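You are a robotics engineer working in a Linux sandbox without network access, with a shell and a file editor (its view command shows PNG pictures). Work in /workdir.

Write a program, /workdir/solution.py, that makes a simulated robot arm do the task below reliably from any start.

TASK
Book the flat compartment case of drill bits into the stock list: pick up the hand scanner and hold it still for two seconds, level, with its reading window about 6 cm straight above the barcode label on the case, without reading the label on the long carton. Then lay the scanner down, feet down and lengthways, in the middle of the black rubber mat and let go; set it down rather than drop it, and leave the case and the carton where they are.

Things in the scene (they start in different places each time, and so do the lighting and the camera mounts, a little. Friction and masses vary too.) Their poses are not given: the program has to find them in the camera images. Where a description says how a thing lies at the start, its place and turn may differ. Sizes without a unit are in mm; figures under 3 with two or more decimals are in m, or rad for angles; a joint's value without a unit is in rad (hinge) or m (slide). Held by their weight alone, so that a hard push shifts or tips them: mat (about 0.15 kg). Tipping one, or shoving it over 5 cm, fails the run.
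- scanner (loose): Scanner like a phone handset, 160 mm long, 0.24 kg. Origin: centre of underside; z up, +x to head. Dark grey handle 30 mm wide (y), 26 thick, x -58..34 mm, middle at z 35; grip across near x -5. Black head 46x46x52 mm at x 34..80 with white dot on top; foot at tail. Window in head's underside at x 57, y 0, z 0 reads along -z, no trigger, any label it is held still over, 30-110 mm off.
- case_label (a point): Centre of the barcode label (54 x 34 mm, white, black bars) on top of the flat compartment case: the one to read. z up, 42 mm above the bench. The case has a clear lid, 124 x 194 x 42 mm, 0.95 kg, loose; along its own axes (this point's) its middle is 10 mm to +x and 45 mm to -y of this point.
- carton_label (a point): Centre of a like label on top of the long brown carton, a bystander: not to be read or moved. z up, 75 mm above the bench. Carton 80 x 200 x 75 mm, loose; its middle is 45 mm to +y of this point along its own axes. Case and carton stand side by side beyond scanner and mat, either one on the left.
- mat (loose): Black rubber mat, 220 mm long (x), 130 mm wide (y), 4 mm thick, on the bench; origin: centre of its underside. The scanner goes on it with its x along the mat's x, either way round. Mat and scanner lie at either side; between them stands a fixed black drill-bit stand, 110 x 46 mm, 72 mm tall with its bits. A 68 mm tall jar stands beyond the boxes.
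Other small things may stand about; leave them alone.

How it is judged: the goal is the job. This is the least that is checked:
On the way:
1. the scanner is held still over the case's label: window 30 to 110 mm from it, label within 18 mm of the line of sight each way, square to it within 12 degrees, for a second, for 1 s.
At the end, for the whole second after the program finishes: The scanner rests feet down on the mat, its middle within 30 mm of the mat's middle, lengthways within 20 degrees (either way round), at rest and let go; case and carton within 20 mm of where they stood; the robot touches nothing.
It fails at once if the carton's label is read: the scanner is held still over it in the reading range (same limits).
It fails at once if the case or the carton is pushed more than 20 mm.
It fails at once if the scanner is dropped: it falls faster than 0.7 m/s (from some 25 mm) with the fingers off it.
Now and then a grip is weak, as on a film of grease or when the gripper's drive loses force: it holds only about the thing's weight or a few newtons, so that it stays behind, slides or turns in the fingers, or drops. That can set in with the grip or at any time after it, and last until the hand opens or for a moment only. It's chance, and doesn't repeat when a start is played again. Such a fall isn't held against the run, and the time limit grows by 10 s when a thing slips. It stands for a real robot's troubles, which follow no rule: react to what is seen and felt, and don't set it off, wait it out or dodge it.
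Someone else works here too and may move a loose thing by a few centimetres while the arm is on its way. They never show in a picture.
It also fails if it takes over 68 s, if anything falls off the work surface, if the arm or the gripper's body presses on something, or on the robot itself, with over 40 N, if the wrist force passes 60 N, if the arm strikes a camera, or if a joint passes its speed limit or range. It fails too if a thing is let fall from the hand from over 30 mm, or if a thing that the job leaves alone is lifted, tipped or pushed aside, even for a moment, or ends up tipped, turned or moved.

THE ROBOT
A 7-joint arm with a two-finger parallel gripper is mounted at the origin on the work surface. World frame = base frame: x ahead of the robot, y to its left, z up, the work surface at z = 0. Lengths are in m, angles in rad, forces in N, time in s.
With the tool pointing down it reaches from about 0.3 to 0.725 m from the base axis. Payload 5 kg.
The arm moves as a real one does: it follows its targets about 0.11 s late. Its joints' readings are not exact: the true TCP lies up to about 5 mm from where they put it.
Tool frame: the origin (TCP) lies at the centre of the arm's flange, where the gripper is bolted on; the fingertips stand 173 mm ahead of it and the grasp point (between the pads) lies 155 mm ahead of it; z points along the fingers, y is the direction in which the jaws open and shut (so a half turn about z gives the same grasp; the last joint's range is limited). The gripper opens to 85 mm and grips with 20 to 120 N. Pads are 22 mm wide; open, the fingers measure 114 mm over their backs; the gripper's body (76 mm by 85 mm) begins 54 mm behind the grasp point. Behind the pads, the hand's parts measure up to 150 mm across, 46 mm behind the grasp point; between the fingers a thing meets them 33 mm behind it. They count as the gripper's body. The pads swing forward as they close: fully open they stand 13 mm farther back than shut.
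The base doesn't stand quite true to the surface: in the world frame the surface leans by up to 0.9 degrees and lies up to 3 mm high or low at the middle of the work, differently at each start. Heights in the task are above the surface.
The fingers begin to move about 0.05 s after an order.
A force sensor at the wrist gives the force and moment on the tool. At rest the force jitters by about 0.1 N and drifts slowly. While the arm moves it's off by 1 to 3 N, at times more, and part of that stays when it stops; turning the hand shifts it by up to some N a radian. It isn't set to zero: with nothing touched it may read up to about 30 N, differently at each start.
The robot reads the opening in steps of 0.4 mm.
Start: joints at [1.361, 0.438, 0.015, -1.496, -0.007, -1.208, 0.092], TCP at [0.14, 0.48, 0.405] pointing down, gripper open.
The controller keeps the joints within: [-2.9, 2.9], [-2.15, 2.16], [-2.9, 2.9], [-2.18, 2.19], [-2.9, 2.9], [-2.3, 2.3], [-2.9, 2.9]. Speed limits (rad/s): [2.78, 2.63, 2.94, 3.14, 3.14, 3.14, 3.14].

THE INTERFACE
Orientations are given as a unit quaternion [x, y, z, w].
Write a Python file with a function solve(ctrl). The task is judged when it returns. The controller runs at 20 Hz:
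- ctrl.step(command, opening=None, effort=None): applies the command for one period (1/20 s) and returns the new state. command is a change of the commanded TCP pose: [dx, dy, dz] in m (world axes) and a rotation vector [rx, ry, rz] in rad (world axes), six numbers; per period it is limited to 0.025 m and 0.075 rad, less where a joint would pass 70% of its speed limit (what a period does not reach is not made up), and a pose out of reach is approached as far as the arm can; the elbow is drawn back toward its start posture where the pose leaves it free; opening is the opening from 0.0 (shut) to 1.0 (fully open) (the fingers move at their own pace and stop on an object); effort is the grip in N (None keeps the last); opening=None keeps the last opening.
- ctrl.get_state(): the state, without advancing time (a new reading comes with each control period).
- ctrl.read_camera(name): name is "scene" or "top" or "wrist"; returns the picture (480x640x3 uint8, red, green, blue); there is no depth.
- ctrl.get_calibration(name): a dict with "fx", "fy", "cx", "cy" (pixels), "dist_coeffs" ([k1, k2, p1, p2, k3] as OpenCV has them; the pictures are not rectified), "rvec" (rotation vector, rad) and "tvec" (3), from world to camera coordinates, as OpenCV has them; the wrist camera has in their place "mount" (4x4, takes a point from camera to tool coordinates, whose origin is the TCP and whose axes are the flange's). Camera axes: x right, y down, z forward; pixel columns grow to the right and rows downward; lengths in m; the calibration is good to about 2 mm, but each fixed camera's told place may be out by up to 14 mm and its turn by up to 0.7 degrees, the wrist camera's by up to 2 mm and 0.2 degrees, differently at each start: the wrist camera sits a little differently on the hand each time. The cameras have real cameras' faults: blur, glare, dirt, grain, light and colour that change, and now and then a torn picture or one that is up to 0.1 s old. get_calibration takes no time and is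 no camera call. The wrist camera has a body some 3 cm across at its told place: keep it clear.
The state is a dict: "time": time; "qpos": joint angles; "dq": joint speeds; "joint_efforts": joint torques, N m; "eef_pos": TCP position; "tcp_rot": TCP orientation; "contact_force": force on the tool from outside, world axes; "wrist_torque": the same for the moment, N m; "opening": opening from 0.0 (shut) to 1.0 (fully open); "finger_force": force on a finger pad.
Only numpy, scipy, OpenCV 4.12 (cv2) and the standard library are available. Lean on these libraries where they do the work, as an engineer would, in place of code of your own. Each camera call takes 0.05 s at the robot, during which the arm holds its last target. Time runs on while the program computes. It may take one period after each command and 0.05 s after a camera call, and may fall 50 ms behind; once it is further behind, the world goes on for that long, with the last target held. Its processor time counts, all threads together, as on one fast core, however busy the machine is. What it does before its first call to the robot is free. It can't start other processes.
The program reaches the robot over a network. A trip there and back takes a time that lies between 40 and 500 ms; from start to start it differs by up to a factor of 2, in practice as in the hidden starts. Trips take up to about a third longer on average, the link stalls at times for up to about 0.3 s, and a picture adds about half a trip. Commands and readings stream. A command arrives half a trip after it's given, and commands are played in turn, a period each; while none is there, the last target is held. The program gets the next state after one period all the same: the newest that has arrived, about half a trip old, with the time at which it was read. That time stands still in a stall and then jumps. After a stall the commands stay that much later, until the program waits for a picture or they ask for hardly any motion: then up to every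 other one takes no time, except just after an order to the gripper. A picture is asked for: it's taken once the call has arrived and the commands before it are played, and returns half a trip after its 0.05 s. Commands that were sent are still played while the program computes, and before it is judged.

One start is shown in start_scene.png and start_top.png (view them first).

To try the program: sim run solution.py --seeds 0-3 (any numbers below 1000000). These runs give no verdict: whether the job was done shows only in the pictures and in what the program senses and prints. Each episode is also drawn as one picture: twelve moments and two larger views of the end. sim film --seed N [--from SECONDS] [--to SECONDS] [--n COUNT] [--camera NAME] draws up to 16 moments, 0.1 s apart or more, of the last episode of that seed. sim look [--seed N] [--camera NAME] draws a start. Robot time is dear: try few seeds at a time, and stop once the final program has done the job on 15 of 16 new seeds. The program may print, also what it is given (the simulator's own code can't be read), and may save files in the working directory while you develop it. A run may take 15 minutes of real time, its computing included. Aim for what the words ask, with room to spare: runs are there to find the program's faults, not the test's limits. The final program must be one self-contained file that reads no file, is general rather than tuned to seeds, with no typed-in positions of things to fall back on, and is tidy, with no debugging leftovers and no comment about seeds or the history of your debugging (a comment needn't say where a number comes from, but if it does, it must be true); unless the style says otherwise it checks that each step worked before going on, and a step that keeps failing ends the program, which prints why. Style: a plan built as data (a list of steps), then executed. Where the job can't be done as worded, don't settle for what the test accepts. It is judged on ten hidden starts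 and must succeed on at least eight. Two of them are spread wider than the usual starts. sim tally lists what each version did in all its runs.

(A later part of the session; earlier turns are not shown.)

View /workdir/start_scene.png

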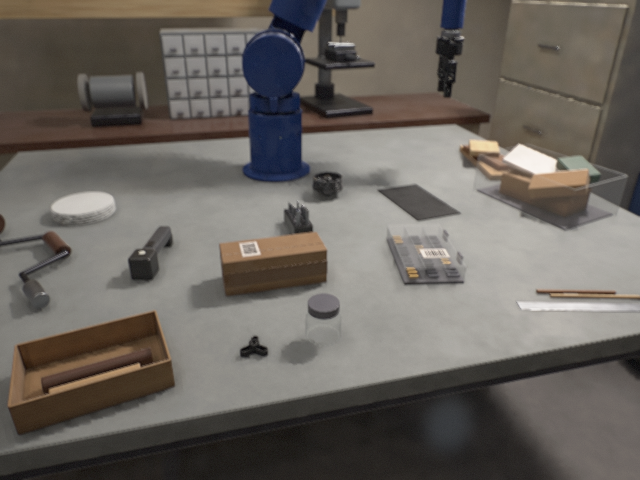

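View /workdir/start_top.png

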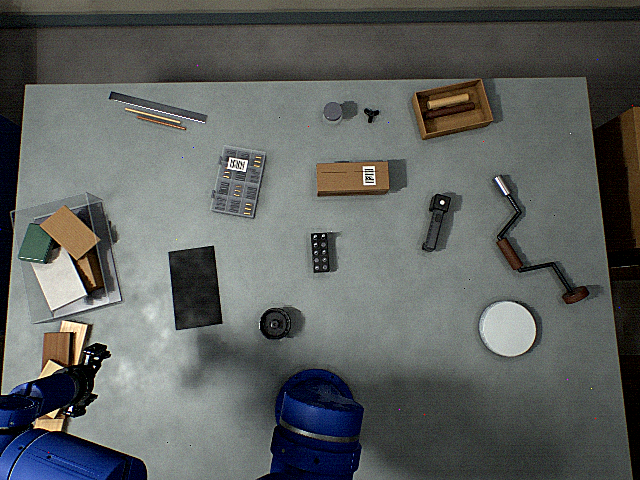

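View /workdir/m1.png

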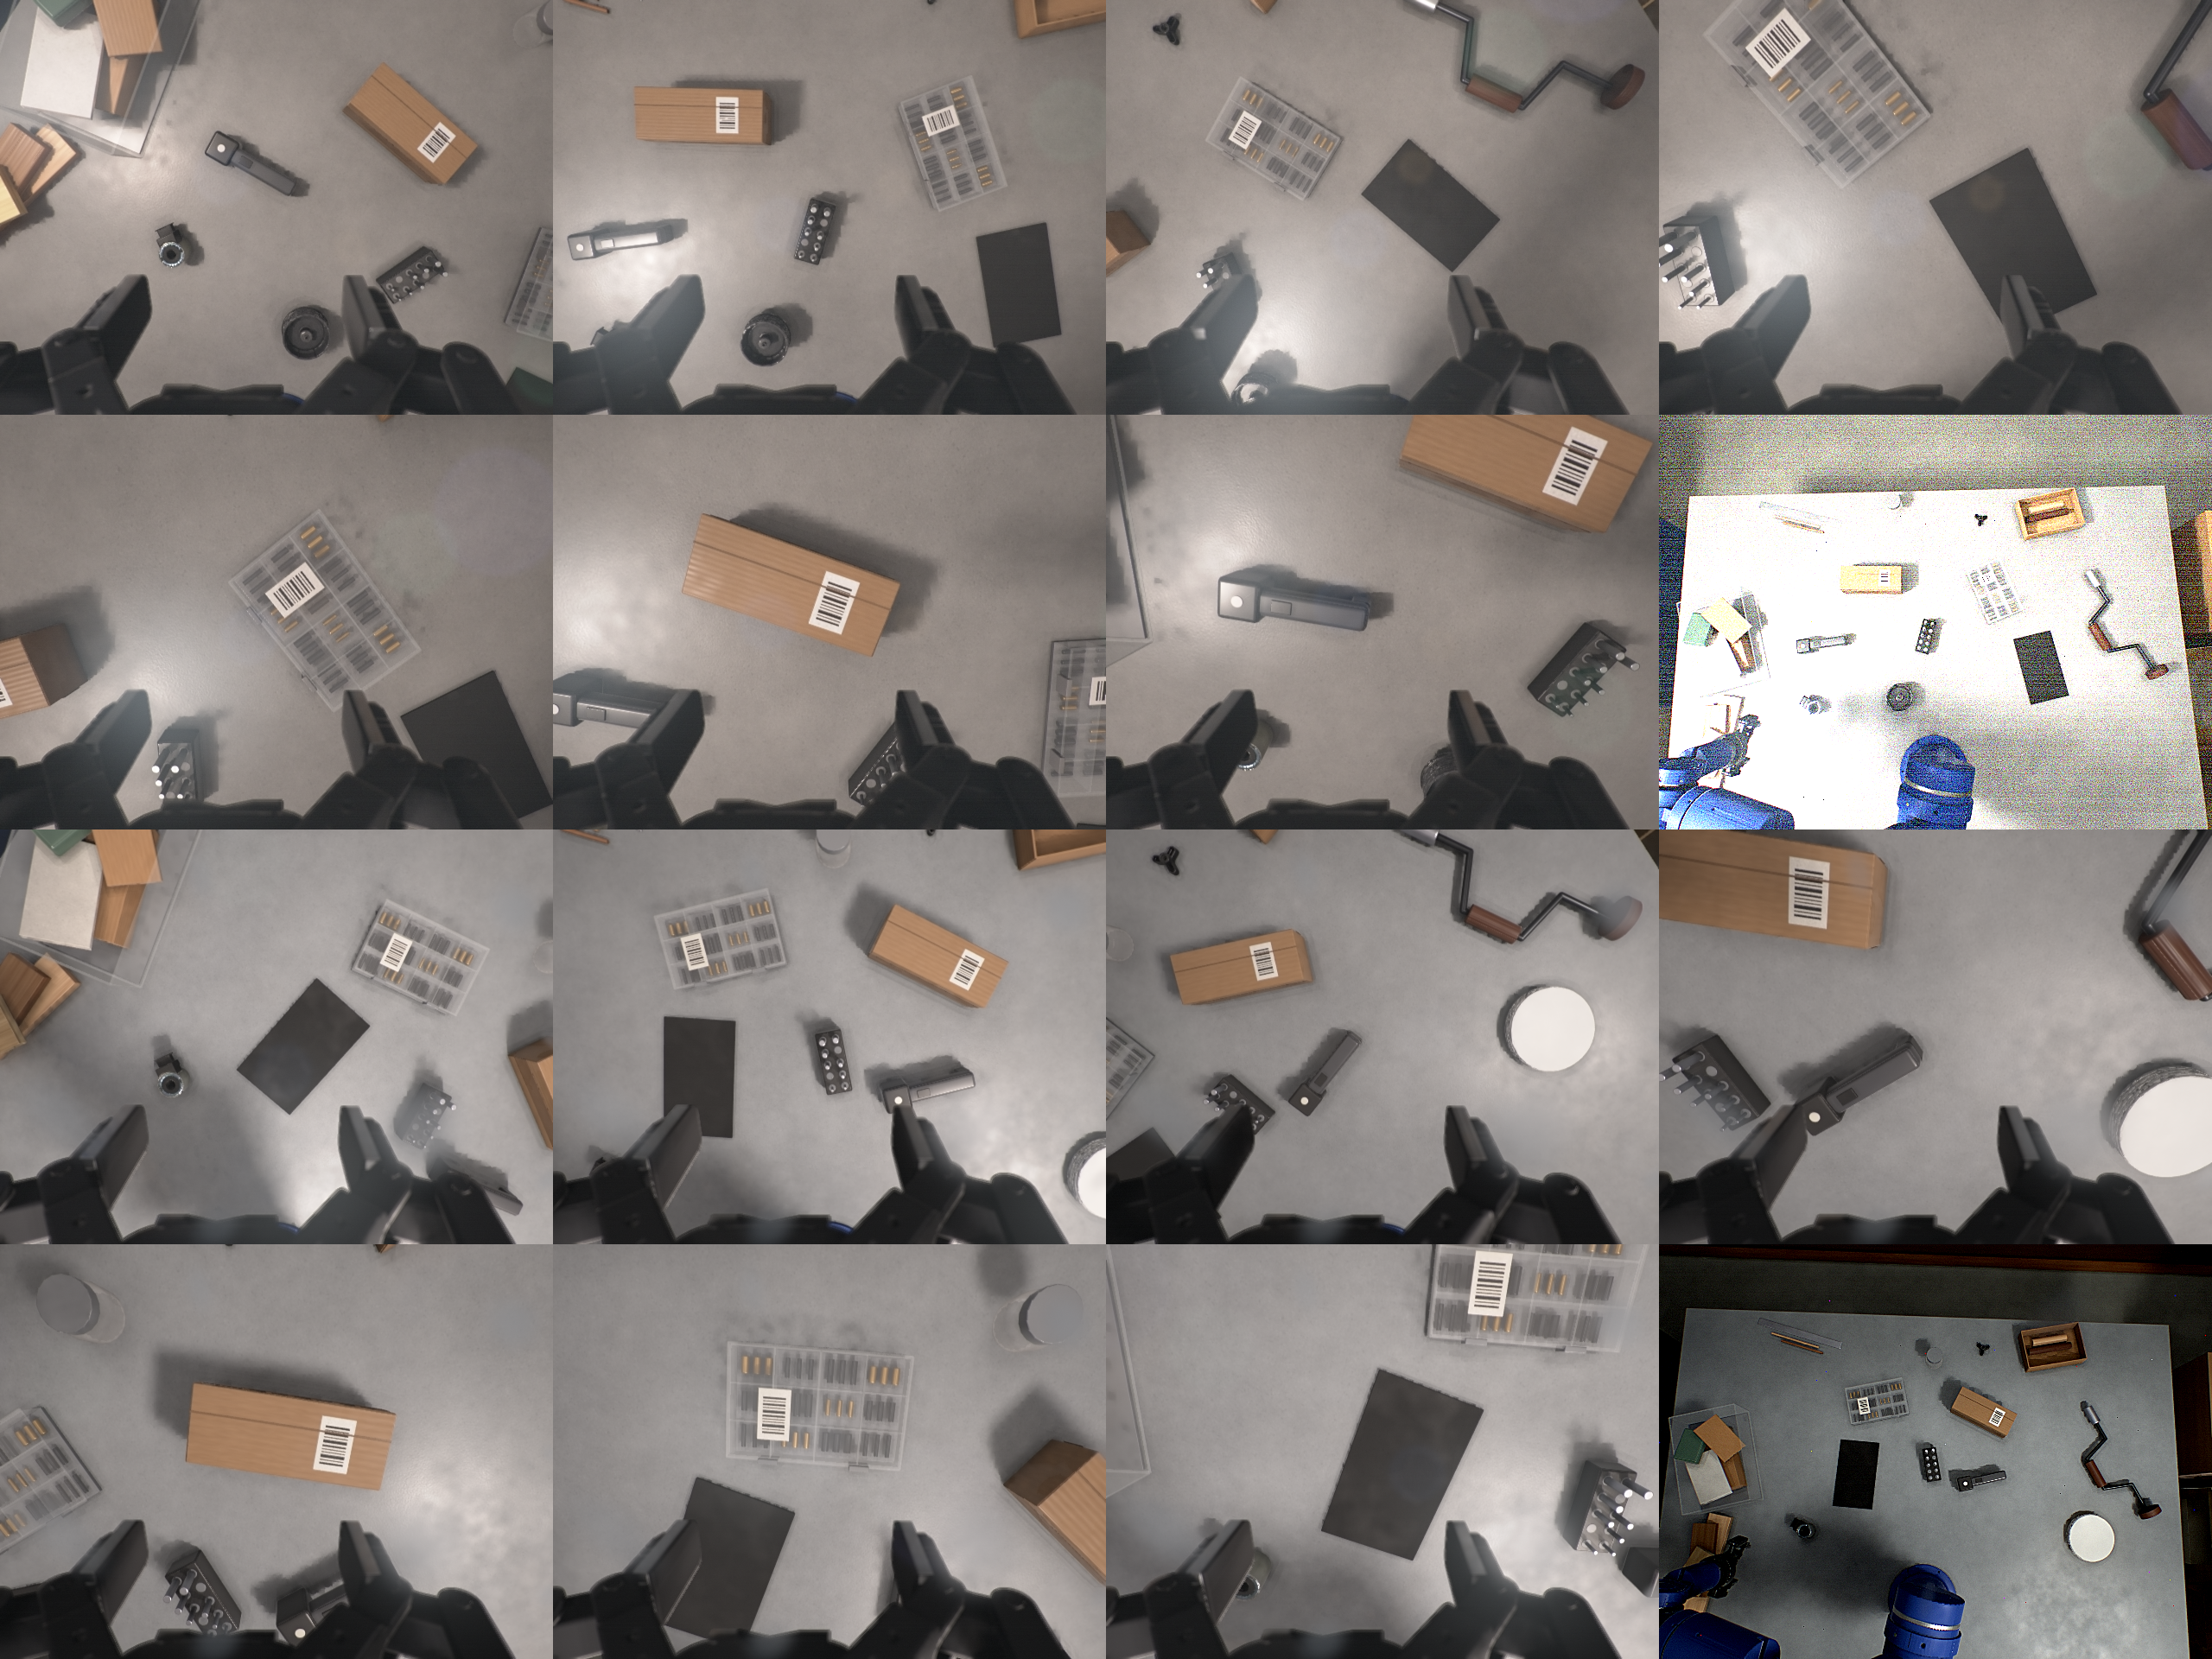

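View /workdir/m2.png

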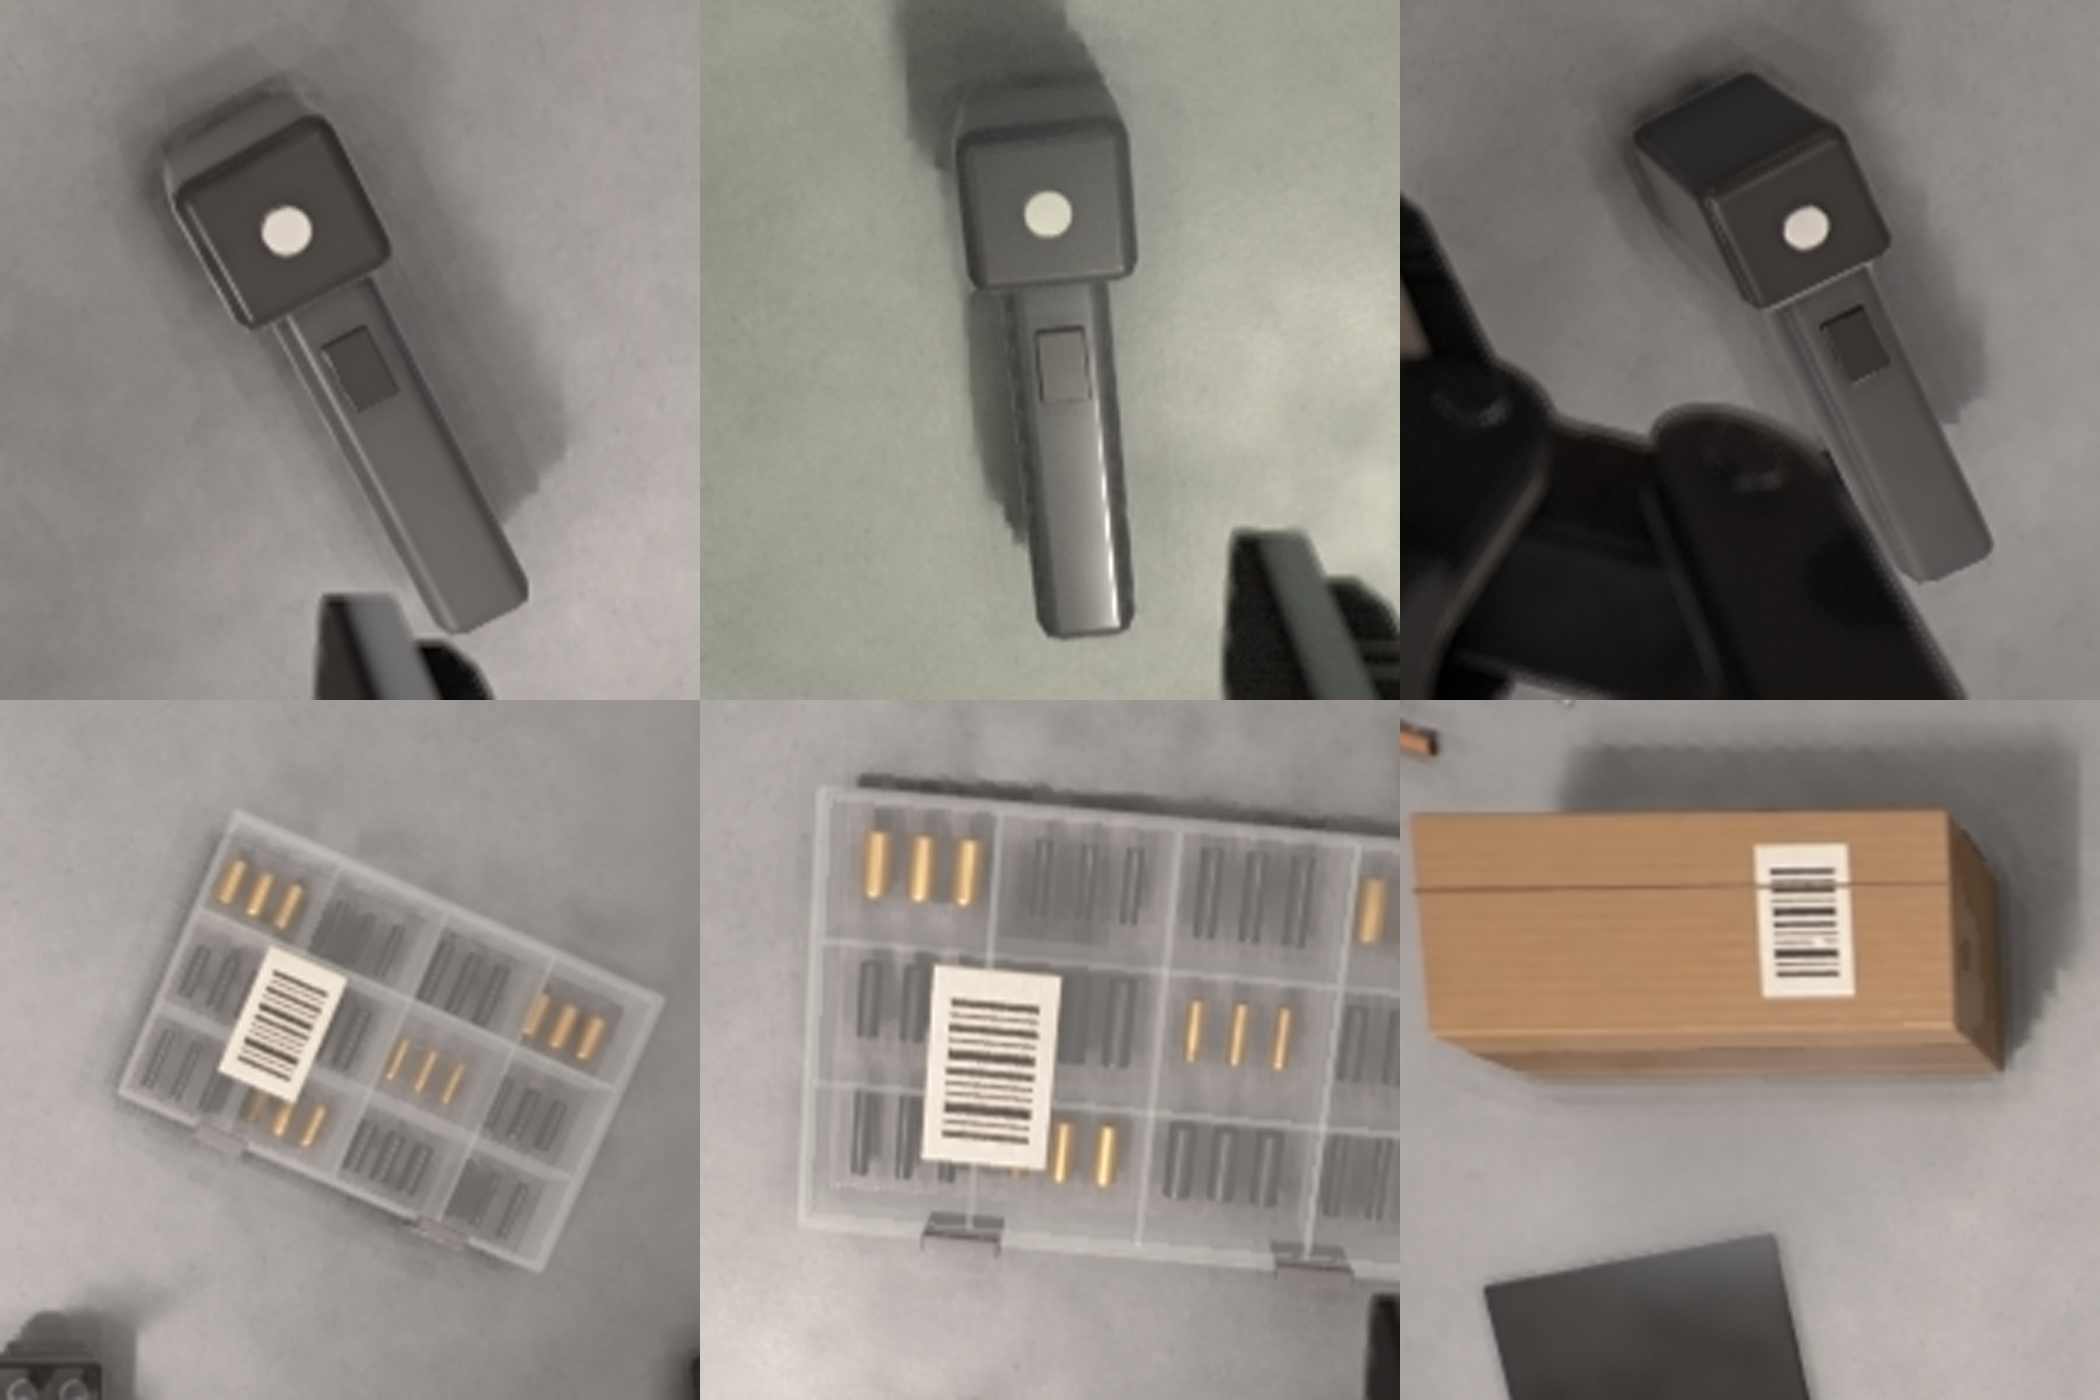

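```bash
cd /workdir; cat > part_vision.py <<'E'
"""Scan the label on the drill-bit case with the hand scanner, then lay the scanner on the mat.

Everything is found with the wrist camera. The job is the list PLAN at the end of this file.
"""
from collections import namedtuple

import cv2
import numpy as np
from scipy.ndimage import gaussian_filter1d, map_coordinates
from scipy.optimize import least_squares
from scipy.spatial.transform import Rotation

cv2.setNumThreads(1)

# The things (m). Points on the scanner are in its own frame.
DOT = np.array([0.057, 0.0, 0.052])
DOT_DIAMETER = 0.012
WINDOW = np.array([0.057, 0.0, 0.0])
GRIP = np.array([-0.005, 0.0, 0.035])
LABEL_SIZE = (0.054, 0.034)
CASE_HEIGHT, CARTON_HEIGHT = 0.042, 0.075
MAT_SIZE, MAT_HEIGHT = (0.220, 0.130), 0.004

Pose = namedtuple("Pose", "pos yaw score", defaults=[0.0])


def wrap(angle, period=2 * np.pi):
    return (angle + period / 2) % period - period / 2


def turn(yaw):
    return Rotation.from_euler("z", yaw).as_matrix()


def best(poses):
    return max(poses, key=lambda pose: pose.score, default=None)


def apart(a, b):
    """Horizontal distance between two points."""
    return float(np.linalg.norm(a[:2] - b[:2]))


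# ---------------------------------------------------------------- seeing

class View:
    """An undistorted wrist picture and the pose it was taken from."""

    def __init__(self, picture, calibration, state):
        c = calibration
        self.K = np.array([[c["fx"], 0, c["cx"]], [0, c["fy"], c["cy"]], [0, 0, 1]])
        self.rgb = cv2.undistort(picture, self.K, np.asarray(c["dist_coeffs"], float))
        self.grey = self.rgb.min(axis=2).astype(np.float32)    # brown and brass come out dark
        self.tcp = np.array(state["eef_pos"])
        self.tool = Rotation.from_quat(state["tcp_rot"]).as_matrix()
        mount = np.asarray(c["mount"])
        self.eye = self.tcp + self.tool @ mount[:3, 3]
        self.to_pixels = self.K @ (self.tool @ mount[:3, :3]).T

    def project(self, points):
        p = (points - self.eye) @ self.to_pixels.T
        return p[..., :2] / p[..., 2:]

    def sample(self, points, image=None):
        """Picture values at world points, NaN outside the picture."""
        uv = self.project(points)
        image = self.grey if image is None else image
        return map_coordinates(image, [uv[..., 1], uv[..., 0]], np.float32, order=1, cval=np.nan)

    def at_height(self, point, z):
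        """Where the line of sight through a point is at height z."""
        return self.eye + (point - self.eye) * (z - self.eye[2]) / (point[2] - self.eye[2])

    def blobs(self, z, size, bright, tolerance):
        """Patches of about a given length and width on the plane z, over a range of thresholds."""
        grey = cv2.GaussianBlur(self.grey, (0, 0), 0.8)
        plane = np.column_stack([self.to_pixels[:, :2], self.to_pixels @ ([0, 0, z] - self.eye)])
        to_plane = np.linalg.inv(plane)
        least_area = 0.2 * size[0] * size[1] * (self.K[0, 0] / (self.eye[2] - z)) ** 2
        found = []
        for level in np.arange(20, 250, 8):
            mask = (grey > level if bright else grey < level).astype(np.uint8)
            for outline in cv2.findContours(mask, cv2.RETR_LIST, cv2.CHAIN_APPROX_SIMPLE)[0]:
                if len(outline) < 4 or cv2.contourArea(outline) < least_area:
                    continue
                outline = cv2.perspectiveTransform(outline.astype(np.float32), to_plane) * 1000
                centre, (length, width), degrees = cv2.minAreaRect(outline)
                if length < width:
                    length, width, degrees = width, length, degrees + 90
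                misfit = np.abs(np.array([length, width]) / 1000 / size - 1).max()
                if misfit < tolerance and cv2.contourArea(outline) > 0.6 * length * width:
                    found.append(Pose(np.r_[np.array(centre) / 1000, z], np.radians(degrees), -misfit))
        distinct = []
        for blob in sorted(found, key=lambda b: -b.score):
            if all(apart(blob.pos, other.pos) > size[1] / 4 for other in distinct):
                distinct.append(blob)
        return distinct


def grid(xs, ys, z=0.0):
    return np.stack(np.meshgrid(xs, ys, [z], indexing="ij"), axis=-1)[:, :, 0]


def rectangle(size, count=24):
    """Points along the four sides of a rectangle, and their outward normals."""
    points, normals = [], []
    for quarter in range(4):
        axes = turn(quarter * np.pi / 2)
        along = np.linspace(-0.44, 0.44, count) * size[1 - quarter % 2]
        points.append(grid([size[quarter % 2] / 2], along)[0] @ axes.T)
        normals.append(np.tile(axes[:, 0], (count, 1)))
    return np.vstack(points), np.vstack(normals)


def fit_rectangle(view, guess, size, bright):
    """Fit position, height and turn of a level rectangle to its edges. Score: share of edge seen."""
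    points, normals = rectangle(size)
    x = np.r_[guess.pos, guess.yaw]
    pixel = (view.eye[2] - x[2]) / view.K[0, 0]
    for reach in (max(0.05 * size[0], 3 * pixel), 2.5 * pixel):
        offsets = np.arange(-reach, reach, pixel / 4)
        rays = points[:, None] + normals[:, None] * offsets[:, None]
        rays = rays @ turn(x[3]).T + x[:3]
        slope = gaussian_filter1d(view.sample(rays), 3, axis=1, order=1, mode="nearest") * 4
        slope = np.nan_to_num(-slope if bright else slope)
        seen = slope.max(axis=1) > 3
        if seen.mean() < 0.4:
            return Pose(x[:3], x[3], 0.0)
        edge = rays[np.arange(len(rays)), slope.argmax(axis=1)][seen]

        def misses(x):
            on_plane = view.eye + (edge - view.eye) * (x[2] - view.eye[2]) / (edge[:, 2:] - view.eye[2])
            return (((on_plane - x[:3]) @ turn(x[3]) - points[seen]) * normals[seen]).sum(axis=1) / pixel

        x = least_squares(misses, x, loss="cauchy", f_scale=0.5, x_scale=[1, 1, 1, 20], max_nfev=15).x
    return Pose(x[:3], x[3], (np.abs(misses(x)) < 1.0).sum() / len(points))


def find_mat(view):
    fits = [fit_rectangle(view, blob, MAT_SIZE, False) for blob in view.blobs(MAT_HEIGHT, MAT_SIZE, False, 0.15)]
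    return best(f for f in fits if f.score > 0.55 and abs(f.pos[2] - MAT_HEIGHT) < 0.025)


def find_labels(view):
    """The labels in view as (case's, carton's), told apart by the colour around them."""
    case, carton = [], []
    for blob in view.blobs((CASE_HEIGHT + CARTON_HEIGHT) / 2, LABEL_SIZE, True, 0.25):
        label = fit_rectangle(view, blob, LABEL_SIZE, True)
        if label.score < 0.6:
            continue
        place = lambda points: points @ turn(label.yaw).T + label.pos
        bars = view.sample(place(grid(np.linspace(-0.018, 0.018, 60), np.linspace(-0.007, 0.007, 5))))
        if not bars.mean(axis=1).std() > max(8, 2 * bars.std(axis=1).mean()):
            continue
        around, paper = (place(rectangle(np.add(LABEL_SIZE, more))[0]) for more in (0.014, -0.005))
        red, blue = view.rgb[..., 0], view.rgb[..., 2]
        warmth = [np.nanmedian(view.sample(p, red) / (view.sample(p, blue) + 1)) for p in (around, paper)]
        brown = warmth[0] / warmth[1] > 1.2
        if abs(label.pos[2] - (CARTON_HEIGHT if brown else CASE_HEIGHT)) < 0.07 * view.eye[2]:
            (carton if brown else case).append(label)
    return best(case), best(carton)


def fit_dot(view, guess):
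    """Centre of a white dot on a plain dark ground, its height taken from its size. Or None."""
    angles = np.linspace(0, 2 * np.pi, 32, endpoint=False)
    spokes = np.column_stack([np.cos(angles), np.sin(angles), 0 * angles])
    radii = np.linspace(0, 1.3 * DOT_DIAMETER, 66)
    centre = guess
    for _ in range(2):
        values = view.sample(centre + spokes[:, None] * radii[:, None])
        white, ground = np.median(values[:, :12]), np.median(values[:, 42:], axis=1, keepdims=True)
        contrast = white - np.median(ground)
        if not contrast > 20 or np.percentile(np.abs(values[:, 42:] - ground), 95) > 0.3 * contrast:
            return None
        share = np.clip(((values - ground) / np.maximum(white - ground, 1) - 0.25) * 2, 0, 1)
        radius = np.trapezoid(share[:, :42], radii[:42], axis=1)
        terms = np.column_stack([spokes[:, :2], np.ones(len(angles))])
        circle = np.linalg.lstsq(terms, radius, rcond=None)[0]
        centre = centre + [circle[0], circle[1], 0]
    if np.std(radius - terms @ circle) > 0.1 * circle[2]:
        return None
    return view.eye + (centre - view.eye) * DOT_DIAMETER / (2 * circle[2])


def edge_strength(view, dot, yaws, start, end, z):
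    """For each turn of the scanner about its dot, the sharpest step near a line in its frame."""
    start, end = np.array([*start, z]), np.array([*end, z])
    across = np.cross(end - start, [0, 0, 1]) / np.linalg.norm(end - start)
    patch = np.linspace(start, end, 12)[:, None] + across * np.arange(-0.004, 0.0045, 0.001)[:, None]
    values = view.sample(np.einsum("nij,abj->nabi", turn(yaws), patch - DOT) + dot)
    steps = np.nan_to_num(values[..., 2:] - values[..., :-2])
    return np.abs(np.median(steps, axis=1)).max(axis=1)


SCANNER_EDGES = [
    ((-0.072, 0.015), (-0.020, 0.015), 0.043), ((-0.072, -0.015), (-0.020, -0.015), 0.043),
    ((-0.020, 0.015), (0.028, 0.015), 0.043), ((-0.020, -0.015), (0.028, -0.015), 0.043),
    ((0.038, 0.023), (0.076, 0.023), 0.050), ((0.038, -0.023), (0.076, -0.023), 0.050),
    ((0.080, -0.019), (0.080, 0.019), 0.050), ((-0.080, -0.011), (-0.080, 0.011), 0.045),
]


def find_scanner(view):
    """An upright scanner: a white dot with the edges of head and handle around it."""
    found = []
    for blob in view.blobs(DOT[2], (DOT_DIAMETER, DOT_DIAMETER), True, 0.4):
        dot = fit_dot(view, blob.pos)
        if dot is None or abs(dot[2] - DOT[2]) > 0.2 * view.eye[2]:
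            continue
        if view.eye[2] > 0.33:    # too far off for the dot's size to give its height
            dot = view.at_height(dot, DOT[2])
        yaws = np.radians(np.arange(0, 360, 2))
        scores = np.mean([np.log1p(edge_strength(view, dot, yaws, *edge)) for edge in SCANNER_EDGES], axis=0)
        yaws = yaws[scores.argmax()] + np.radians(np.arange(-6, 6.1, 0.25))
        handle = grid(np.linspace(-0.070, 0.025, 30), np.linspace(-0.020, 0.020, 61), 0.045) - DOT
        values = view.sample(np.einsum("nij,abj->nabi", turn(yaws), handle) + dot)
        sharpness = np.square(np.nan_to_num(np.diff(values, axis=2)).mean(axis=1)).sum(axis=1)
        yaw = yaws[gaussian_filter1d(sharpness, 2).argmax()]
        found.append(Pose(dot - turn(yaw) @ DOT, yaw, scores.max()))
    return best(f for f in found if f.score > 2.0)
E
cat > t1.py <<'E'
import pickle,time,glob
from part_vision import *
np.set_printoptions(precision=1,suppress=True)
f=lambda p:'-'.ljust(38) if p is None else f"{str(p.pos*1000):24s}{np.degrees(p.yaw):7.1f} {p.score:.2f}  "
for fn in sorted(glob.glob('data/s*.pkl')):
    c,rec,_,_=pickle.load(open(fn,'rb'));print(fn)
    for im,s in rec:
        t=time.time();v=View(im,c,s);a=find_scanner(v);m=find_mat(v);l=find_labels(v)
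        print(f(a),f(m),f(l[0]),f(l[1]),round(time.time()-t,2))
E
python3 t1.py; python3 -c "import numpy,scipy;print(numpy.__version__,scipy.__version__)"
```

```text
data/s0.pkl
-                                      [478.9 279.5   0.2]        10.1 1.00   [ 579.6 -124.1   41.9]    157.7 0.85   [704.4 188.7  72.9]         1.0 1.00   0.4
[ 364.9 -357.7    0. ]     12.3 3.05   [478.9 279.7   3.9]         9.8 1.00   [ 579.8 -124.8   43.5]    157.8 1.00   [704.4 187.8  74.6]         0.6 1.00   0.34
[ 363.4 -356.5    0. ]     11.8 3.37   -                                      [ 577.7 -126.9   42.9]    157.1 1.00   -                                      0.33
[ 363.4 -355.9   -0. ]     11.5 3.55   -                                      [ 578.4 -127.3   42.8]    156.9 1.00   -                                      0.26
[ 364.1 -357.     0. ]     12.0 3.35   -                                      [ 579.8 -127.1   41.5]    157.4 1.00   -                                      0.19
-                                      -                                      [ 585.5 -114.5   58.1]    157.6 0.75   [705.4 184.4  73.5]         0.4 1.00   0.24
-                                      [478.9 276.6   3.2]         9.6 1.00   -                                      -                                      0.13
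data/s1.pkl
-                                      [472.7 272.2  -7.3]       169.6 1.00   -                                      [650.5  98.2  79.4]       166.7 1.00   0.22
[ 360.9 -301.8    0. ]    349.0 3.43   [471.2 271.7  -7.3]       169.5 1.00   [ 579.2 -262.    47.7]    150.3 1.00   [651.8  91.9  72.8]       166.8 1.00   0.41
[ 358.8 -299.5    0. ]    348.8 3.44   -                                      [ 577.2 -263.3   37.2]    150.1 1.00   -                                      0.36
[ 360.5 -298.6    0. ]    348.8 3.56   -                                      [ 572.4 -266.2   59.7]    150.2 0.71   -                                      0.36
[ 361.3 -298.5   -0. ]    348.5 2.58   -                                      [ 578.7 -263.3   38.5]    150.0 1.00   -                                      0.39
-                                      -                                      -                                      [653.5  92.3  72.4]       166.5 1.00   0.25
-                                      [471.7 269.8  -5.2]       169.2 0.97   -                                      -                                      0.26
data/s2.pkl
[410.5 354.3   0. ]        97.8 3.12   -                                      -                                      [615.8 147.7  73.8]       178.6 1.00   0.33
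[409.5 352.    0. ]        97.2 3.17   -                                      [ 611.5 -190.3   47.2]    111.1 1.00   [615.3 144.6  74. ]       178.3 1.00   0.3
-                                      [ 314.5 -363.7    4.8]     12.0 1.00   [ 608.9 -193.8   39.6]    111.0 1.00   -                                      0.24
-                                      -                                      [ 609.7 -192.8   40.2]    111.0 1.00   -                                      0.2
-                                      -                                      [ 610.5 -193.3   42. ]    110.8 1.00   -                                      0.25
-                                      -                                      -                                      [616.6 143.1  73.5]       178.1 1.00   0.18
[410.8 350.6   0. ]        97.2 3.33   -                                      -                                      [615.4 142.6  72.2]       178.2 1.00   0.21
data/s3.pkl
-                                      [388.3 227.8  -0.1]       176.5 1.00   [608.1 211.   46.1]        13.5 1.00   -                                      0.23
[ 377.7 -182.4    0. ]    104.0 2.79   -                                      [609.4 208.2  42.1]        13.0 1.00   [ 579.1 -221.3   78.5]    154.6 1.00   0.36
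[ 377.2 -182.1    0. ]    103.8 3.01   -                                      -                                      [ 578.1 -224.    71.8]    154.0 1.00   0.36
[ 378.1 -180.2    0. ]    104.2 2.85   -                                      -                                      [ 578.8 -223.    73.2]    154.0 1.00   0.35
-                                      -                                      -                                      [ 579.1 -223.5   74.1]    154.3 0.99   0.29
-                                      -                                      [610.9 206.8  40.7]        12.7 1.00   -                                      0.23
-                                      [388.9 227.8   3.6]       176.3 0.94   [609.9 208.6  40.8]        13.1 1.00   -                                      0.24
2.3.5 1.16.1
```

```bash
cd /workdir; python3 - <<'E'
s=open('part_vision.py').read()
a=s.index('def find_mat'); b=s.index('def find_labels')
s=s[:a]+'''def warmth(view, points):
    """Ratio of red to blue at world points."""
    return np.nanmedian(view.sample(points, view.rgb[..., 0]) / (view.sample(points, view.rgb[..., 2]) + 1))


def find_mat(view):
    """A dark rectangle of the mat's size; part of it may be hidden."""
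    cell, cells = 0.005, int(420 * view.eye[2]) + 40
    middle = view.at_height(view.eye + np.linalg.solve(view.to_pixels, [320, 200, 1]), MAT_HEIGHT)
    shade = cv2.GaussianBlur(np.log(view.grey + 20), (0, 0), 0.5 * cell * view.K[0, 0] / view.eye[2])
    half_x, half_y = (round(side / 2 / cell) for side in MAT_SIZE)
    guesses = []
    for yaw in np.radians(np.arange(0, 180, 5)):
        axes = turn(yaw)[:, :2] * cell
        corner = middle - axes @ [cells / 2, cells / 2]
        flat = cv2.warpPerspective(shade, view.to_pixels @ np.column_stack([axes, corner - view.eye]),
                                   (cells, cells), flags=cv2.INTER_LINEAR | cv2.WARP_INVERSE_MAP,
                                   borderMode=cv2.BORDER_REPLICATE)
        along, across = (np.clip(g, -0.15, 0.15) for g in np.gradient(flat)[::-1])
        ends, sides = cv2.blur(along, (1, 2 * half_y + 1)), cv2.blur(across, (2 * half_x + 1, 1))
        match = (np.roll(ends, -half_x, 1) - np.roll(ends, half_x, 1)
                 + np.roll(sides, -half_y, 0) - np.roll(sides, half_y, 0))
        _, score, _, at = cv2.minMaxLoc(match)
        guesses.append(Pose(corner + axes @ at, yaw, score))
    found = []
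    for guess in sorted(guesses, key=lambda g: -g.score)[:3]:
        mat = fit_rectangle(view, guess, MAT_SIZE, False)
        if mat.score < 0.55 or abs(mat.pos[2] - MAT_HEIGHT) > 0.025:
            continue
        inner, outer = (border(mat, MAT_SIZE, margin) for margin in (-0.012, 0.012))
        darker = np.nanmedian(view.sample(inner) / (view.sample(outer) + 1)) < 0.8
        if darker and warmth(view, inner) < 1.3 * warmth(view, outer):
            found.append(mat)
    return best(found)


'''+s[b:]
a=s.index('        place = lambda'); b=s.index('        if abs(label.pos[2] - (CARTON')
s=s[:a]+'''        bars = view.sample(placed(label, grid(np.linspace(-0.018, 0.018, 60), np.linspace(-0.007, 0.007, 5))))
        if not bars.mean(axis=1).std() > max(8, 2 * bars.std(axis=1).mean()):
            continue
        paper, around = (border(label, LABEL_SIZE, margin) for margin in (-0.0025, 0.007))
        brown = warmth(view, around) > 1.2 * warmth(view, paper)
'''+s[b:]
s=s.replace("if label.score < 0.6:","if label.score < 0.8:")
s=s.replace('''def fit_rectangle''','''def border(pose, size, margin):
    """World points on a line that runs round a rectangle, a margin outside it."""
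    return placed(pose, rectangle(np.add(size, 2 * margin))[0])


def fit_rectangle''')
s=s.replace('''def best(''','''def placed(pose, points):
    return points @ turn(pose.yaw).T + pose.pos


def best(''')
open('part_vision.py','w').write(s)
E
python3 t1.py | cut -c39-78,156-
cat > part_arm.py <<'E'


# ---------------------------------------------------------------- moving

PERIOD = 0.05
GRASP_DEPTH = 0.153    # from the TCP to the middle of the pads when they hold the handle
STROKE = 0.085


class StepFailed(Exception):
    pass


def azimuth(pos):
    return np.arctan2(pos[1], pos[0])


def pointing_down(yaw, tilt=0.0):
    return Rotation.from_euler("ZYX", [yaw, -tilt, np.pi])


class Arm:
    """Smooth moves about the base axis, which keep the last joint from winding up."""

    def __init__(self, ctrl):
        self.ctrl = ctrl
        self.calibration = ctrl.get_calibration("wrist")
        self.state = ctrl.get_state()
        self.guard = None
        self.take_pose_as_target()

    def take_pose_as_target(self):
        self.pos = np.array(self.state["eef_pos"])
        self.rot = Rotation.from_quat(self.state["tcp_rot"])

    @property
    def yaw(self):
        return self.rot.as_euler("ZYX")[0]

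    def command(self, pos, rot, **gripper):
        self.state = self.ctrl.step(np.r_[pos - self.pos, (rot * self.rot.inv()).as_rotvec()], **gripper)
        self.pos, self.rot = pos, rot
        if self.guard:
            self.guard(self.state)

    def hold(self, seconds, **gripper):
        states = []
        for _ in range(round(seconds / PERIOD)):
            self.command(self.pos, self.rot, **gripper)
            states.append(self.state)
            gripper = {}
        return states

    def move(self, pos, yaw, tilt=0.0, speed=0.42, accel=1.0):
        def polar(pos, yaw, tilt):
            return np.array([np.hypot(*pos[:2]), azimuth(pos), pos[2], wrap(yaw - azimuth(pos)), tilt])

        now = self.rot.as_euler("ZYX")
        start, end = polar(self.pos, now[0], -now[1]), polar(pos, yaw, tilt)
        d = end - start
        length = np.linalg.norm([d[0], d[1] * max(start[0], end[0]), d[2]])
        angle = max(np.hypot(d[1] + d[3], d[4]), abs(d[3]))
        cruise = max(length / speed, angle / 1.4, 1e-3)
        ramp = np.clip(np.sqrt(2 * max(length / accel, angle / 5)), 0.2, 0.8)
        pace = np.convolve(np.ones(int(np.ceil(max(cruise, ramp / 2) / PERIOD))), np.hanning(round(ramp / PERIOD) + 2)[1:-1])
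        for share in np.cumsum(pace) / pace.sum():
            r, a, z, twist, lean = start + share * d
            self.command(np.array([r * np.cos(a), r * np.sin(a), z]), pointing_down(a + twist, lean))

    def settle(self):
        self.hold(0.3)
        for _ in range(30):
            if np.abs(self.state["dq"]).max() < 0.02:
                break
            self.hold(PERIOD)

    def look(self):
        self.settle()
        picture = self.ctrl.read_camera("wrist")
        self.state = self.ctrl.get_state()
        return View(picture, self.calibration, self.state)
E
cat > hook.py <<'E'


_solve = solve
def solve(ctrl):
    import pickle, os, time
    np.set_printoptions(precision=4, suppress=True, linewidth=200)
    rec, log = [], []
    class C:
        def __getattr__(s, a): return getattr(ctrl, a)
        def step(s, c, **k):
            st = ctrl.step(c, **k); log.append((np.array(c), k, st)); return st
        def read_camera(s, n):
            im = ctrl.read_camera(n); rec.append((im, ctrl.get_state())); return im
    name = 'data/r%d.pkl' % (time.time() * 1000 % 1e9)
    print(name)
    try: _solve(C())
    finally: pickle.dump((ctrl.get_calibration('wrist'), rec, log, None), open(name, 'wb'))
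E
cat > p2.py <<'E'

def solve(ctrl):
    arm=Arm(ctrl); sc=[]
    for az in (0.6,-0.6):
        arm.move(np.array([0.42*np.cos(az),0.42*np.sin(az),0.64]),az,0.2); v=arm.look(); s=find_scanner(v)
        print(arm.state['time'],arm.state['eef_pos']-arm.pos,s)
        if s: sc.append(s)
    s=best(sc)
    for flip in (np.pi,0):
        for dz in (0.12,0.08,0.08):
            g=placed(s,GRIP)+[0,0,GRASP_DEPTH]
            arm.move(g+[0,0,dz],s.yaw+flip); s=find_scanner(arm.look()); print(arm.state['time'],arm.state['eef_pos']-arm.pos,s)
        g=placed(s,GRIP); g[2]=0.035+GRASP_DEPTH
        arm.hold(.05,opening=.65); arm.move(g,s.yaw+flip,speed=.12); arm.look()
        print([(round(x['opening'],3),round(x['finger_force'])) for x in arm.hold(1.2,opening=0,effort=60)])
        arm.look(); print(arm.state)
        arm.move(g+[0,0,.11],s.yaw+flip,speed=.2); arm.look(); print(arm.state)
        arm.move(g+[0,0,.006],s.yaw+flip,speed=.15); arm.settle(); f0=arm.state['contact_force']
        for i in range(40):
            arm.command(arm.pos-[0,0,.0003],arm.rot); f=arm.state['contact_force']-f0
            print((round((arm.pos[2]-g[2])*1e3,1),round((arm.state['eef_pos'][2]-g[2])*1e3,1),round(f[2],1)),end=' ')
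            if f[2]>4: break
        print([round(x['contact_force'][2]-f0[2],1) for x in arm.hold(.5)])
        arm.hold(.6,opening=.65); arm.move(g+[0,0,.1],s.yaw+flip); arm.hold(.05,opening=1)
E
cat part_vision.py part_arm.py p2.py hook.py > dev.py; sim run dev.py --seeds 1 | sed 's/np.float64//g'
```

```text

 [478.9 279.5   0.3]        10.1 1.00    0.4
 [478.9 279.6   3.9]         9.8 1.00    0.39
 -                                       0.37
 -                                       0.26
 -                                       0.2
 [480.9 276.2   6.1]         9.5 0.85    0.26
 [478.9 276.6   3.1]         9.6 1.00    0.17

 [472.7 272.2  -7.4]       169.6 1.00    0.27
 [471.2 271.7  -7.2]       169.5 1.00    0.34
 -                                       0.27
 -                                       0.21
 -                                       0.24
 [472.  270.7  -6. ]       169.3 0.82    0.21
 [471.7 269.8  -5.2]       169.2 0.98    0.2

 -                                       0.34
 [ 319.8 -360.2   11.2]     12.4 0.91    0.34
 [ 314.5 -363.8    4.9]     12.0 1.00    0.28
 [ 316.2 -361.9    5.9]     11.8 0.86    0.22
 [ 316.8 -362.9    4.1]     12.1 0.56    0.25
 -                                       0.21
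 -                                       0.22

 [388.3 227.8   0.1]       176.5 1.00    0.27
 [388.  228.4   0.6]       176.2 0.84    0.4
 -                                       0.29
 -                                       0.24
 -                                       0.23
 [391.7 226.4   5.2]       176.1 0.62    0.22
 [388.9 227.7   3.6]       176.3 0.99    0.2
seed 1: ran (43.29 s, 0.82 s of it while the program computed)
  peaks (forces smoothed over 0.04 s; joint_speed as a share of its limit): {'wrist_N': 32.58, 'joint_speed': 0.46}
  printed:
    data/r219110674.pkl
    3.7333 [0.     0.0001 0.0005] Pose(pos=array([0.4968, 0.2371, 0.    ]), yaw=(1.208640507006073), score=np.float32(3.0901577))
    7.85 [-0.0001  0.0003  0.0005] None
    12.3917 [0.0001 0.0001 0.0005] Pose(pos=array([0.497 , 0.2343, 0.0048]), yaw=(1.208640507006073), score=np.float32(3.3725896))
    13.2833 [0.     0.0001 0.0003] Pose(pos=array([0.4969, 0.2339, 0.0043]), yaw=(1.208640507006073), score=np.float32(3.3806825))
    14.0917 [ 0.0001  0.     -0.0005] Pose(pos=array([0.4968, 0.2338, 0.0041]), yaw=(1.208640507006073), score=np.float32(3.395814))
    [(0.651, 0), (0.651, 0), (0.595, 0), (0.511, 0), (0.422, 0), (0.342, 58), (0.342, 58), (0.342, 58), (0.342, 58), (0.342, 60), (0.342, 59), (0.342, 60), (0.342, 60), (0.342, 60), (0.342, 60), (0.342, 60), (0.342, 60), (0.342, 60), (0.342, 60), (0.342, 60), (0.342, 60), (0.342, 60), (0.342, 60), (0.342, 60)]
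    {'time': 17.375, 'qpos': array([ 0.5012,  0.8158,  0.0175, -1.5593, -0.0199, -0.7703,  2.4607]), 'dq': array([-0.0008, -0.0014,  0.0025, -0.003 ,  0.0016, -0.0005, -0.0023]), 'joint_efforts': array([ -18.4898, -107.3031,   11.0492,   -1.6052,   -4.97  ,    5.4667,    0.955 ]), 'eef_pos': array([0.495 , 0.2291, 0.1871]), 'tcp_rot': array([-0.5683,  0.8228, -0.0004, -0.0019]), 'contact_force': array([-3.109 , -2.4771,  9.778 ]), 'wrist_torque': array([ 0.0299,  0.5446, -0.0335]), 'finger_force': 60.197855830192566, 'opening': 0.34192037470725994}
    {'time': 18.7667, 'qpos': array([ 0.4943,  0.6429,  0.0287, -1.4887, -0.0214, -1.0097,  2.4625]), 'dq': array([-0.0012, -0.0003,  0.0034,  0.0062,  0.0017,  0.0009,  0.0018]), 'joint_efforts': array([-18.1656, -50.6922,  10.8494,  30.5553,  -5.5127,  -4.9074,   0.7522]), 'eef_pos': array([0.4949, 0.2292, 0.2994]), 'tcp_rot': array([-0.568 ,  0.823 , -0.0005,  0.0003]), 'contact_force': array([-1.2311, -1.4789, -5.1769]), 'wrist_torque': array([-0.0429,  0.0251,  0.0082]), 'finger_force': 59.39392626285553, 'opening': 0.34192037470725994}
    ((5.7), (5.5), (-0.0)) ((5.4), (5.5), (0.3)) ((5.1), (5.5), (-0.2)) ((4.8), (5.5), (-0.2)) ((4.5), (5.3), (0.3)) ((4.2), (5.2), (0.1)) ((3.9), (5.1), (0.0)) ((3.6), (5.1), (0.2)) ((3.3), (5.1), (0.4)) ((3.0), (5.1), (0.5)) ((2.7), (5.1), (0.4)) ((2.4), (5.1), (0.3)) ((2.1), (5.1), (0.0)) ((1.8), (5.1), (0.3)) ((1.5), (5.1), (0.4)) ((1.2), (5.0), (0.7)) ((0.9), (4.6), (0.3)) ((0.6), (3.9), (-0.1)) ((0.3), (3.1), (0.1)) ((0.0), (2.3), (-0.1)) ((-0.3), (1.6), (0.1)) ((-0.6), (1.0), (-0.1)) ((-0.9), (0.6), (0.3)) ((-1.2), (0.3), (0.3)) ((-1.5), (0.1), (0.3)) ((-1.8), (-0.1), (0.4)) ((-2.1), (-0.4), (0.5)) ((-2.4), (-0.7), (5.4)) [(15.6), (15.8), (16.0), (16.7), (16.5), (16.9), (16.9), (17.1), (16.9), (17.1)]
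    28.5 [0.     0.0001 0.0005] Pose(pos=array([0.4985, 0.2372, 0.0038]), yaw=(1.2086405070060733), score=np.float32(3.2114215))
    30.925 [0.0005 0.0004 0.0005] Pose(pos=array([0.4986, 0.2372, 0.0027]), yaw=(1.208640507006073), score=np.float32(3.2474473))
    32.65 [0.0001 0.0001 0.0005] Pose(pos=array([0.4986, 0.2371, 0.0027]), yaw=(1.2086405070060733), score=np.float32(3.2804575))
    [(0.651, 0), (0.651, 0), (0.595, 0), (0.511, 0), (0.422, 0), (0.342, 58), (0.342, 59), (0.342, 58), (0.342, 58), (0.342, 59), (0.342, 59), (0.342, 59), (0.342, 59), (0.342, 59), (0.342, 59), (0.342, 59), (0.342, 59), (0.342, 59), (0.342, 59), (0.342, 59), (0.342, 59), (0.342, 59), (0.342, 59), (0.342, 59)]
    {'time': 35.9, 'qpos': array([ 0.4868,  0.8099,  0.0454, -1.561 , -0.0461, -0.7696, -0.6569]), 'dq': array([ 0.0045,  0.0037, -0.0041,  0.0022,  0.0049, -0.0003, -0.0025]), 'joint_efforts': array([ 16.8437, -35.7578, -21.3282,  27.5681,   3.3376,  -0.9823,  -0.8118]), 'eef_pos': array([0.4971, 0.2327, 0.1884]), 'tcp_rot': array([ 0.8229,  0.5682,  0.0011, -0.0003]), 'contact_force': array([ 0.365 , -4.6904, -4.8054]), 'wrist_torque': array([-0.1016,  0.0496, -0.0598]), 'finger_force': 59.27391707897186, 'opening': 0.34192037470725994}
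    {'time': 37.35, 'qpos': array([ 0.4843,  0.645 ,  0.0498, -1.4852, -0.0348, -1.0119, -0.6655]), 'dq': array([-0.0074,  0.0008, -0.0002,  0.0004,  0.0007,  0.0007,  0.0003]), 'joint_efforts': array([-17.4559, -84.233 ,  10.6023,  30.4257,   3.2099,  -4.9049,  -0.8148]), 'eef_pos': array([0.4968, 0.2325, 0.2983]), 'tcp_rot': array([ 0.8229,  0.5682,  0.0002, -0.0002]), 'contact_force': array([ 0.9119, -4.9777, -5.2158]), 'wrist_torque': array([-0.1004,  0.0443, -0.0767]), 'finger_force': 59.34926748275757, 'opening': 0.34192037470725994}
    ((5.7), (5.6), (-0.5)) ((5.4), (5.6), (-0.9)) ((5.1), (5.6), (-0.8)) ((4.8), (5.6), (-0.9)) ((4.5), (5.7), (-0.6)) ((4.2), (5.7), (-1.0)) ((3.9), (5.7), (-0.6)) ((3.6), (5.7), (-0.6)) ((3.3), (5.7), (-0.6)) ((3.0), (5.8), (-0.5)) ((2.7), (5.8), (-0.7)) ((2.4), (5.8), (-0.8)) ((2.1), (5.7), (-0.6)) ((1.8), (5.3), (-0.9)) ((1.5), (4.7), (-0.8)) ((1.2), (3.8), (-0.6)) ((0.9), (3.1), (-0.7)) ((0.6), (2.5), (-1.0)) ((0.3), (2.1), (-0.8)) ((0.0), (1.6), (-0.2)) ((-0.3), (1.2), (-0.6)) ((-0.6), (0.9), (-1.1)) ((-0.9), (0.9), (-1.1)) ((-1.2), (0.9), (-1.1)) ((-1.5), (0.1), (-1.3)) ((-1.8), (-0.1), (3.0)) ((-2.1), (-0.1), (10.7)) [(14.4), (20.0), (28.2), (34.5), (35.2), (33.5), (32.3), (31.5), (31.2), (31.0)]
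seed 1 drawn, picture: /workdir/pics/film_6_1.png
1 run
```

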